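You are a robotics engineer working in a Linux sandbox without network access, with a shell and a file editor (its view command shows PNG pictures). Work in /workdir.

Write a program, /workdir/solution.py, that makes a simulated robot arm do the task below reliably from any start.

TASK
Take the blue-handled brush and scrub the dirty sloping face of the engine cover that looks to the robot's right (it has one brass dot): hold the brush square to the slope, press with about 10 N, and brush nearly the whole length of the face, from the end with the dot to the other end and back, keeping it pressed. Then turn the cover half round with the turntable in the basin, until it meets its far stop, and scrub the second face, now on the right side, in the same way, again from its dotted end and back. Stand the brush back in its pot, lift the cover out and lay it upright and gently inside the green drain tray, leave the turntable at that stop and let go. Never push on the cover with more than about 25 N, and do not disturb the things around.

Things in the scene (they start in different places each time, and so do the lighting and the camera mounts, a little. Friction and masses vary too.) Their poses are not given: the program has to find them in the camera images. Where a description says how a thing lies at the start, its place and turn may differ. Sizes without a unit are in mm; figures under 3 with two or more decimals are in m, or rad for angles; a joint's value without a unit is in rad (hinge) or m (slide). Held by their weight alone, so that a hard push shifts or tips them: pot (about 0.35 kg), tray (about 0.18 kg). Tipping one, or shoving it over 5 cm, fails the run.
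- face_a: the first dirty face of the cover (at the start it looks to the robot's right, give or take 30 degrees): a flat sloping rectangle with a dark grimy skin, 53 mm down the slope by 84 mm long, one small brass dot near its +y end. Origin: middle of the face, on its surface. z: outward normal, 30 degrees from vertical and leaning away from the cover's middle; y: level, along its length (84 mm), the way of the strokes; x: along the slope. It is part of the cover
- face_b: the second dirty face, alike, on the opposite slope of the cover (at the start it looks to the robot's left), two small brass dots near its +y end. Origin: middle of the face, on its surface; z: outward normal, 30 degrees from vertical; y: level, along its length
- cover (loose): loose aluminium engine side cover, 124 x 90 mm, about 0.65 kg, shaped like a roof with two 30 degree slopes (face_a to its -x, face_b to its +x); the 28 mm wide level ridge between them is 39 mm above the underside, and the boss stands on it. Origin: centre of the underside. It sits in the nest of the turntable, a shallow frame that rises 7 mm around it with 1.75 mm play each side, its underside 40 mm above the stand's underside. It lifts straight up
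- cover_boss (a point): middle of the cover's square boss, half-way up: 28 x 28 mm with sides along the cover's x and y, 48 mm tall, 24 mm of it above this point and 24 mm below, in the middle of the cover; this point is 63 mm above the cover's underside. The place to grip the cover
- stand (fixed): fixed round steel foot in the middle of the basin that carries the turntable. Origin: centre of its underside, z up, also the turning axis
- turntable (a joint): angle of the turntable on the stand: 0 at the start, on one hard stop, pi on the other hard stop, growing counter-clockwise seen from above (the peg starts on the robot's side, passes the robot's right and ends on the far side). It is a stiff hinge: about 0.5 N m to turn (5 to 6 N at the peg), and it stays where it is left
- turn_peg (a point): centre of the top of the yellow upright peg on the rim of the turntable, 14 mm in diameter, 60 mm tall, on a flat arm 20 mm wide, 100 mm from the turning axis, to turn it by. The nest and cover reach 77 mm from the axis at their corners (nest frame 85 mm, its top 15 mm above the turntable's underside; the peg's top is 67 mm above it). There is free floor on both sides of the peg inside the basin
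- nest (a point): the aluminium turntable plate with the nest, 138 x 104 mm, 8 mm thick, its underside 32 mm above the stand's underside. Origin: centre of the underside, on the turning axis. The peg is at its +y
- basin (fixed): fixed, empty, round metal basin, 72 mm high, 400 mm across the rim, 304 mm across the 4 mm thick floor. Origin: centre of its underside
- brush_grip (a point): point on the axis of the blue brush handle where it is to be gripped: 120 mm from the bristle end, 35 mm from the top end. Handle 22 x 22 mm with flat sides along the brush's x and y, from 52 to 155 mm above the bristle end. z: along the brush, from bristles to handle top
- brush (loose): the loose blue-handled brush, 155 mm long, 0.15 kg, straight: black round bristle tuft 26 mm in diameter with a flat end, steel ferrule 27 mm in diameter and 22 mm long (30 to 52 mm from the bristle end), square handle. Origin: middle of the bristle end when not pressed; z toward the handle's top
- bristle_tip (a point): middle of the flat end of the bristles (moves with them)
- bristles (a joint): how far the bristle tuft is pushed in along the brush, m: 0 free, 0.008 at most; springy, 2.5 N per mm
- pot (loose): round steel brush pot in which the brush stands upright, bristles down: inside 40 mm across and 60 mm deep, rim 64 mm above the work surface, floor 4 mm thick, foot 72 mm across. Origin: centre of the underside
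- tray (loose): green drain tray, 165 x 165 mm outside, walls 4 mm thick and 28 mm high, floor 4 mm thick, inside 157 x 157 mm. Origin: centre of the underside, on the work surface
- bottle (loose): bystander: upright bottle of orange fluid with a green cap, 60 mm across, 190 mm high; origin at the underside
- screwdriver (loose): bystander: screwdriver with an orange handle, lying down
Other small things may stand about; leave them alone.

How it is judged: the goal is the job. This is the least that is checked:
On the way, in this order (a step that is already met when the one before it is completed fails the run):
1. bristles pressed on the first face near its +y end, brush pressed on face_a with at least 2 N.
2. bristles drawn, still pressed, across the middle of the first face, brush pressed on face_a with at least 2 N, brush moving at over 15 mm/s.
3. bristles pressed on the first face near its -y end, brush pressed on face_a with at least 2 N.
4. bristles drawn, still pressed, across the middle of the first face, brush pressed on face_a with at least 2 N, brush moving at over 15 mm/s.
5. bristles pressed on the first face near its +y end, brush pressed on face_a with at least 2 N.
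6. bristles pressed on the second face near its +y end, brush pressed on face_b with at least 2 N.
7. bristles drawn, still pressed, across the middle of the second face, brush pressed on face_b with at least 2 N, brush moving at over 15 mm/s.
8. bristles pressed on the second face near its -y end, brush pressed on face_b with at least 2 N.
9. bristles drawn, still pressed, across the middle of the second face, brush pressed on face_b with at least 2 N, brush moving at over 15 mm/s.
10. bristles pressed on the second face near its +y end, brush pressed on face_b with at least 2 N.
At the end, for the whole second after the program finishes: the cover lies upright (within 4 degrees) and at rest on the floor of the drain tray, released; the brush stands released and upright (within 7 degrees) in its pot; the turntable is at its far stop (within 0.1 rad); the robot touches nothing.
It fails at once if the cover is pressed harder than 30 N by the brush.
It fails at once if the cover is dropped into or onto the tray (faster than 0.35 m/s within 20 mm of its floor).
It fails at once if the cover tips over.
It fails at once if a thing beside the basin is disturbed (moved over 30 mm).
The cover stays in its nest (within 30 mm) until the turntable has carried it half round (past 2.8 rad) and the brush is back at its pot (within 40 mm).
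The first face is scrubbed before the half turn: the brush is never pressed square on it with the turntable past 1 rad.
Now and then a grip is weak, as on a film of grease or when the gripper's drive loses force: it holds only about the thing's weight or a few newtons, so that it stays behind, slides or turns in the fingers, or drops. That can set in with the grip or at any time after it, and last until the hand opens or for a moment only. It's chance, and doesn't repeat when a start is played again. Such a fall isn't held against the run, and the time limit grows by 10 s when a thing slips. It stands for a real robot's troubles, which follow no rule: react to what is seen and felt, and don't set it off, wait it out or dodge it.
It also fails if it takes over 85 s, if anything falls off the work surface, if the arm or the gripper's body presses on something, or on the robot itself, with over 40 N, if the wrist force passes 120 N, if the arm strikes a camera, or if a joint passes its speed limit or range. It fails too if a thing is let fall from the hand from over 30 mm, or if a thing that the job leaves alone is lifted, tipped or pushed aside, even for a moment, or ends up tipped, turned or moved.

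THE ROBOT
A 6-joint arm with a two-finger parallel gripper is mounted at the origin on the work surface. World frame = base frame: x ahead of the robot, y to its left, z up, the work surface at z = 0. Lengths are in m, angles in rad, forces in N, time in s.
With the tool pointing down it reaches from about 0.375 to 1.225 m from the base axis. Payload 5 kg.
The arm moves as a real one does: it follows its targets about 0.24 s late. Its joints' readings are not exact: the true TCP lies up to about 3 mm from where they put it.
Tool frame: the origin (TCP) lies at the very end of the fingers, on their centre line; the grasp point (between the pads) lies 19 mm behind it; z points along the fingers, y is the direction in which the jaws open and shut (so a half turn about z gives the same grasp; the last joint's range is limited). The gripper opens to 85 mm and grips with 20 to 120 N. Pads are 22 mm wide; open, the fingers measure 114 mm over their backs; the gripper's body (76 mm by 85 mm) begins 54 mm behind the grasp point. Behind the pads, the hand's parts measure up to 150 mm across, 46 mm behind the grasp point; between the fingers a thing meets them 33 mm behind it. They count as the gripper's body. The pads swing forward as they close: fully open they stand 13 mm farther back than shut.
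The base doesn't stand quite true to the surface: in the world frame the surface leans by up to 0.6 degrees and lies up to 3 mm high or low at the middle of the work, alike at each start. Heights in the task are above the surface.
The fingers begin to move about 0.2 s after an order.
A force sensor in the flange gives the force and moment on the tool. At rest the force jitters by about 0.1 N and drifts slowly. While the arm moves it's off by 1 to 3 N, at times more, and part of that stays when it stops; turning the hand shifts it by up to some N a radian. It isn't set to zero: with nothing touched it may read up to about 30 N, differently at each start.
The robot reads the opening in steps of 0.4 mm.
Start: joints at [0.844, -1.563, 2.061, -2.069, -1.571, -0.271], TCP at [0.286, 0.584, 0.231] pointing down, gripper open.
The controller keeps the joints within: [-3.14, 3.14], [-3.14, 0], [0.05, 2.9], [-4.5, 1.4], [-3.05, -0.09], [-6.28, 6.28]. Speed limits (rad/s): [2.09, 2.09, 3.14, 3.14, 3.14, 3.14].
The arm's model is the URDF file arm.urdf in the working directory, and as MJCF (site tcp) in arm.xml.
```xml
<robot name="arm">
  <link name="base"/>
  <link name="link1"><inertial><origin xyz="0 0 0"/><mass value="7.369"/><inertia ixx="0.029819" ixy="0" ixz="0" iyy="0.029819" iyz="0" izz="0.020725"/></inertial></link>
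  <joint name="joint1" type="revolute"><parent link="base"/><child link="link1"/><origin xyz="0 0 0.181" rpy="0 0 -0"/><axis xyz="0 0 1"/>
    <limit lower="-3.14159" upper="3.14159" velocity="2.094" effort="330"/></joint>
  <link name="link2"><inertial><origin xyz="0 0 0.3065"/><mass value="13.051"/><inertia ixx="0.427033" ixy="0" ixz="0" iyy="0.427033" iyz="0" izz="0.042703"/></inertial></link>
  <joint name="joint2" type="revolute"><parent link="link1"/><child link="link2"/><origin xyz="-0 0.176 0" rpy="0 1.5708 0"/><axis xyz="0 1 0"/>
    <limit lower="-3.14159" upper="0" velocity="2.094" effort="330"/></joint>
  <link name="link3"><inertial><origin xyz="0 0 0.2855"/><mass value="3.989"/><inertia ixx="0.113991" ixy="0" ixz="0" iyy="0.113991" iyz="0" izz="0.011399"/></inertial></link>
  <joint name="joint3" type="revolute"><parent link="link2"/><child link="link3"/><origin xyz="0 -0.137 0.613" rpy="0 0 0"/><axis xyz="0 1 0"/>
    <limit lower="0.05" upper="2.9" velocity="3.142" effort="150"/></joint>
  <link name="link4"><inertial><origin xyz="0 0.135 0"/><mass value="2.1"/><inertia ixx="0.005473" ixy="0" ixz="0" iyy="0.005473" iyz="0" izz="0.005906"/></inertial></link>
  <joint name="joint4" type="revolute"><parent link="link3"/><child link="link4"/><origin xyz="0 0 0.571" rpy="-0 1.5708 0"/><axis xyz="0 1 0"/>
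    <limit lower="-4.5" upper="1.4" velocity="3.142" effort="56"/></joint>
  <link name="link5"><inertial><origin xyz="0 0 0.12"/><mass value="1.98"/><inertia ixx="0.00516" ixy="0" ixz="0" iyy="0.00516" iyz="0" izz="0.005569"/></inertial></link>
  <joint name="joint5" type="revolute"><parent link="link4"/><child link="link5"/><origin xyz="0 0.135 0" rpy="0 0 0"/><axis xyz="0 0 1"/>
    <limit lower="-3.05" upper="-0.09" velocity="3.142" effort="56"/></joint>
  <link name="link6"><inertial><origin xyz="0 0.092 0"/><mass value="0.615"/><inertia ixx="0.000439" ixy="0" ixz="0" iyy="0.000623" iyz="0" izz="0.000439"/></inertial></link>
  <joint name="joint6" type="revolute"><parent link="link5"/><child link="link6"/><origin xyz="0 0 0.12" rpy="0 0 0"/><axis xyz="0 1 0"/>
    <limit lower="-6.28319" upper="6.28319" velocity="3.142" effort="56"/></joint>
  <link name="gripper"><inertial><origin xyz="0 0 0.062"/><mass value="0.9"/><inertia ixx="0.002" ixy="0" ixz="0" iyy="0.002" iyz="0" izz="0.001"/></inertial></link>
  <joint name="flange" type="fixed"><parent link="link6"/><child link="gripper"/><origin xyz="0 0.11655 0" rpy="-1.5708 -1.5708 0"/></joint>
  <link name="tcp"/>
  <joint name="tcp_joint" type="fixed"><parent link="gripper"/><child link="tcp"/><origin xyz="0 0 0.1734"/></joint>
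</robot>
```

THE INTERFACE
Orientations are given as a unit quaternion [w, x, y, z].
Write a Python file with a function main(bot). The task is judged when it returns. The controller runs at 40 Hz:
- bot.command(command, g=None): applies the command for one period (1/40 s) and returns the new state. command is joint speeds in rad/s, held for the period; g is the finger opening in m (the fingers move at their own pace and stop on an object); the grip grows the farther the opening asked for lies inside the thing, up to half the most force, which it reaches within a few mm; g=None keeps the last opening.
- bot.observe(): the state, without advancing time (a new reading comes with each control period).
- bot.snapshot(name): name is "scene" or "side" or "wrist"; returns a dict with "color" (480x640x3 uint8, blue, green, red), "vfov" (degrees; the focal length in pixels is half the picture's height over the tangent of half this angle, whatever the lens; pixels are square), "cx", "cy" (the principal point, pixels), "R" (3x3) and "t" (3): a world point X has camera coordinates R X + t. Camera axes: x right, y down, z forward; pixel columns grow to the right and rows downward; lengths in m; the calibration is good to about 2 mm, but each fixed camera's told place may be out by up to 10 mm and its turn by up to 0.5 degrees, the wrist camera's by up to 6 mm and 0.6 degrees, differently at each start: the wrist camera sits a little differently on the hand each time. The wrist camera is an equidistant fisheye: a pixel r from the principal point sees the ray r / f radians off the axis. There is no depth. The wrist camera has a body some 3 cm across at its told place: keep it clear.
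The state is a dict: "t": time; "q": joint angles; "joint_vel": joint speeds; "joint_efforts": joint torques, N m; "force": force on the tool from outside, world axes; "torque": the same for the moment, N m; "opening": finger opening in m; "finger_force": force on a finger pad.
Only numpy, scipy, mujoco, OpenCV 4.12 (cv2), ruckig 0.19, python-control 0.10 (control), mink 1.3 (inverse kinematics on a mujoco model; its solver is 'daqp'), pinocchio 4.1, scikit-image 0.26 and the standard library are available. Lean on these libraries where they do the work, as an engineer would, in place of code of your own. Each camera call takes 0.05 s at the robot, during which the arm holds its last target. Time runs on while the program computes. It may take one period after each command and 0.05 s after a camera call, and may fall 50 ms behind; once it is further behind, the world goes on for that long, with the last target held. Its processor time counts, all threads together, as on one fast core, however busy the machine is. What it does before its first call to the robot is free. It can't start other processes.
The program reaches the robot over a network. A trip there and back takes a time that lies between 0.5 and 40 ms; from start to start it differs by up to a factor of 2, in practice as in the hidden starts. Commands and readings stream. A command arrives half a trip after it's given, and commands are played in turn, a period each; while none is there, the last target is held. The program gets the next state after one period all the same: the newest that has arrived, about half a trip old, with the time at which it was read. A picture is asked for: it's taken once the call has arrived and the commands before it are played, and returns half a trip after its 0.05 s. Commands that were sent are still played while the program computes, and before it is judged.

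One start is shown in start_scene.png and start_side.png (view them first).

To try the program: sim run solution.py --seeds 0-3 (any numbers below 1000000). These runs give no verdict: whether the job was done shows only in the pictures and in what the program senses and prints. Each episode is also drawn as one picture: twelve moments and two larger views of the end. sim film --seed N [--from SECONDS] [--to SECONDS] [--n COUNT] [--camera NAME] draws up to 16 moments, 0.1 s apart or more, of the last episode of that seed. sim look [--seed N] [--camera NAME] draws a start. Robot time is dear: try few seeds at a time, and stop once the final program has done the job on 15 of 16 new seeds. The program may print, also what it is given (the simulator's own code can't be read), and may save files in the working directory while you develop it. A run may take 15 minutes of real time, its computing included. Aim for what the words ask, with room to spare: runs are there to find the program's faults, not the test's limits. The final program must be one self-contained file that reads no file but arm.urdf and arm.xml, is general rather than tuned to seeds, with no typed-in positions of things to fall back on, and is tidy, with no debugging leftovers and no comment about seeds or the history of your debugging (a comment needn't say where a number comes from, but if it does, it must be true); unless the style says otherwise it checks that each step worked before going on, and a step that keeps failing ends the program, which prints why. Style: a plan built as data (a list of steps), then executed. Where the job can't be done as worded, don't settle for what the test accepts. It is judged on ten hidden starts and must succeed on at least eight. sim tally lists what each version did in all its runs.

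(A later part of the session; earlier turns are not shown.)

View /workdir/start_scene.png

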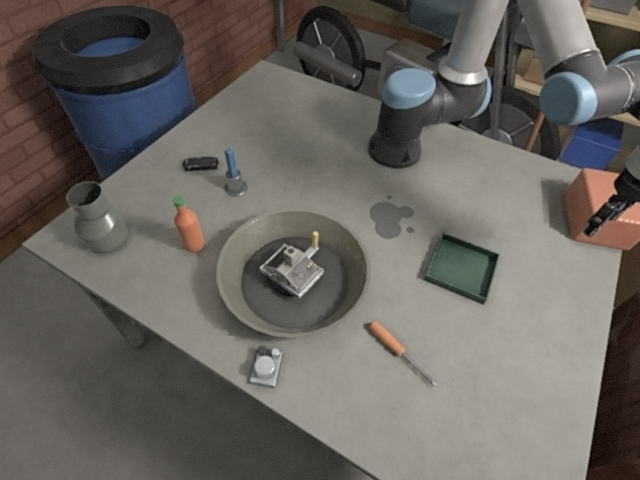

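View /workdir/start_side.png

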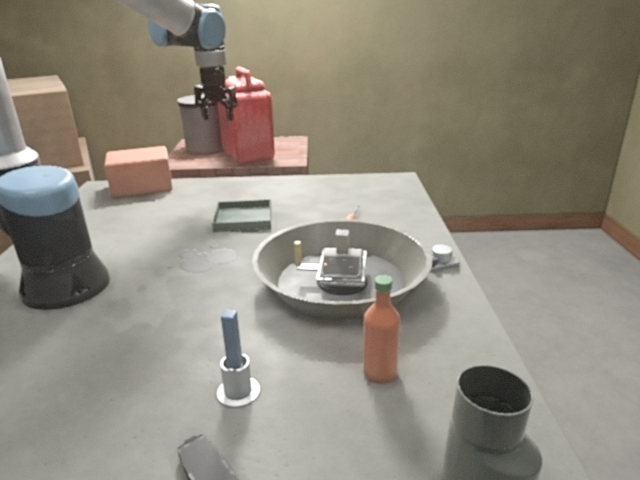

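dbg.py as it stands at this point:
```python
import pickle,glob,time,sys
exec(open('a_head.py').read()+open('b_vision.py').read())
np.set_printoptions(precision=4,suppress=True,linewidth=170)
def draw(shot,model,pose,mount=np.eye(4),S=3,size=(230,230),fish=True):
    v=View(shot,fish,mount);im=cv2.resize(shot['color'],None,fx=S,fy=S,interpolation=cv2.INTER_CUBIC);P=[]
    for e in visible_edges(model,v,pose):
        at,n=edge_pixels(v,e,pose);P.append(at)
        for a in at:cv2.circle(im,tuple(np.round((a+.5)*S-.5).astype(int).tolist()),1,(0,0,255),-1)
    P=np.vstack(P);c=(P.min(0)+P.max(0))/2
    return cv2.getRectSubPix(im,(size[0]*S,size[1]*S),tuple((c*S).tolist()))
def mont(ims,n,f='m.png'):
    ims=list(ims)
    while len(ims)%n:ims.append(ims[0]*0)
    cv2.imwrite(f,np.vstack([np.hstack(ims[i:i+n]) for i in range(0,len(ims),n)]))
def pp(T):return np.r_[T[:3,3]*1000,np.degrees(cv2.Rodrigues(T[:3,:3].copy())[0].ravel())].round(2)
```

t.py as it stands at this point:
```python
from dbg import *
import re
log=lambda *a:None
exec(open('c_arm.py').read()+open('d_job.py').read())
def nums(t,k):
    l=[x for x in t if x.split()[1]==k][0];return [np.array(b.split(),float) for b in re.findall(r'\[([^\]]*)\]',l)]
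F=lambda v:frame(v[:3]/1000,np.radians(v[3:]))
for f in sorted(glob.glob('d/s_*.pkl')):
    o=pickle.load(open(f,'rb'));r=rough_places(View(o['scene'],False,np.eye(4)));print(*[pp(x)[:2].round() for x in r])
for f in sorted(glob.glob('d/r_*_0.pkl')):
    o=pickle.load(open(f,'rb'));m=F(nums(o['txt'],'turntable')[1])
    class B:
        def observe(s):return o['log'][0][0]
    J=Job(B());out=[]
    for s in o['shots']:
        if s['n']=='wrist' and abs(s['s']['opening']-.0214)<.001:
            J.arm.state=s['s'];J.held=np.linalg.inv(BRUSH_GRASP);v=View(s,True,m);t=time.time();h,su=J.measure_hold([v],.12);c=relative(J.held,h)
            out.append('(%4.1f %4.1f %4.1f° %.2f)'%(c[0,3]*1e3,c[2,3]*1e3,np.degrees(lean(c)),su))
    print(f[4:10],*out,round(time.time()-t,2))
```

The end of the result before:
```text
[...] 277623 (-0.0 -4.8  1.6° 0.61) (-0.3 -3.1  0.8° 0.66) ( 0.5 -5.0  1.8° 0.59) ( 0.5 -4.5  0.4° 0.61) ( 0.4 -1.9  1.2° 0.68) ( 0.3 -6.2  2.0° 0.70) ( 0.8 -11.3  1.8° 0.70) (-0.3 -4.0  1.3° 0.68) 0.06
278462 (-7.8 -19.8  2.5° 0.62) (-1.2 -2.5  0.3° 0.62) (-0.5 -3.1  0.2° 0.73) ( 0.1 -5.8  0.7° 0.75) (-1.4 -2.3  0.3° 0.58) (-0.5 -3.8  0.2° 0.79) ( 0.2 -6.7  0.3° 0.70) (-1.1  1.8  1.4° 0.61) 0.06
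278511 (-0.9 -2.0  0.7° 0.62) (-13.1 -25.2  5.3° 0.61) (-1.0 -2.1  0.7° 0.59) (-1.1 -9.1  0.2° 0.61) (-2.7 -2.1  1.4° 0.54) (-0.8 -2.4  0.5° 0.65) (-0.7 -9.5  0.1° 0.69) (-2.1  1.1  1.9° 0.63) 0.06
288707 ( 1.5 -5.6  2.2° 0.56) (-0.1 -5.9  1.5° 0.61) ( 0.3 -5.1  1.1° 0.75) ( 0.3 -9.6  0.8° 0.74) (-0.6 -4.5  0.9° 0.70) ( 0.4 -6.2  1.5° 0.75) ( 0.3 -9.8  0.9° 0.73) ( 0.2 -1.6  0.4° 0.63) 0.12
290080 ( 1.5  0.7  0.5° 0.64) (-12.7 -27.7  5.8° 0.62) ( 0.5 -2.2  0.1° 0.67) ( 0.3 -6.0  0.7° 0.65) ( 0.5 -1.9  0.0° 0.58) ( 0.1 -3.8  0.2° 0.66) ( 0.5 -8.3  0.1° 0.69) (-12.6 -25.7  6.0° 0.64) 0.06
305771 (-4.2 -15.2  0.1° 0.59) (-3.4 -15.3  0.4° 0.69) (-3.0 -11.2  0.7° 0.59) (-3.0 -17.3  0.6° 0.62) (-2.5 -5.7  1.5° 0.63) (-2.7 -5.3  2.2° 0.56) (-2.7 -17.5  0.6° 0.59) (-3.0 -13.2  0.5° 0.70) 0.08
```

```bash
cd /workdir; cat > t2.py <<'E'
from dbg import *
import re
log=lambda *a:None
exec(open('c_arm.py').read()+open('d_job.py').read())
def nums(t,k):
    l=[x for x in t if x.split()[1]==k][0];return [np.array(b.split(),float) for b in re.findall(r'\[([^\]]*)\]',l)]
F=lambda v:frame(v[:3]/1000,np.radians(v[3:]))
ims=[]
for f in sorted(glob.glob('d/r_*_0.pkl'))[:6]:
    o=pickle.load(open(f,'rb'));m=F(nums(o['txt'],'turntable')[1])
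    class B:
        def observe(s):return o['log'][0][0]
    A=Arm(B())
    for s in [s for s in o['shots'] if s['n']=='wrist' and abs(s['s']['opening']-.0214)<.001][1:4]:
        ims.append(draw(s,brush_model,A.forward(s['s']['q'])@np.linalg.inv(BRUSH_GRASP),m,3,(110,230)))
mont(ims,6)
E
python3 t2.py
```

View /workdir/m.png

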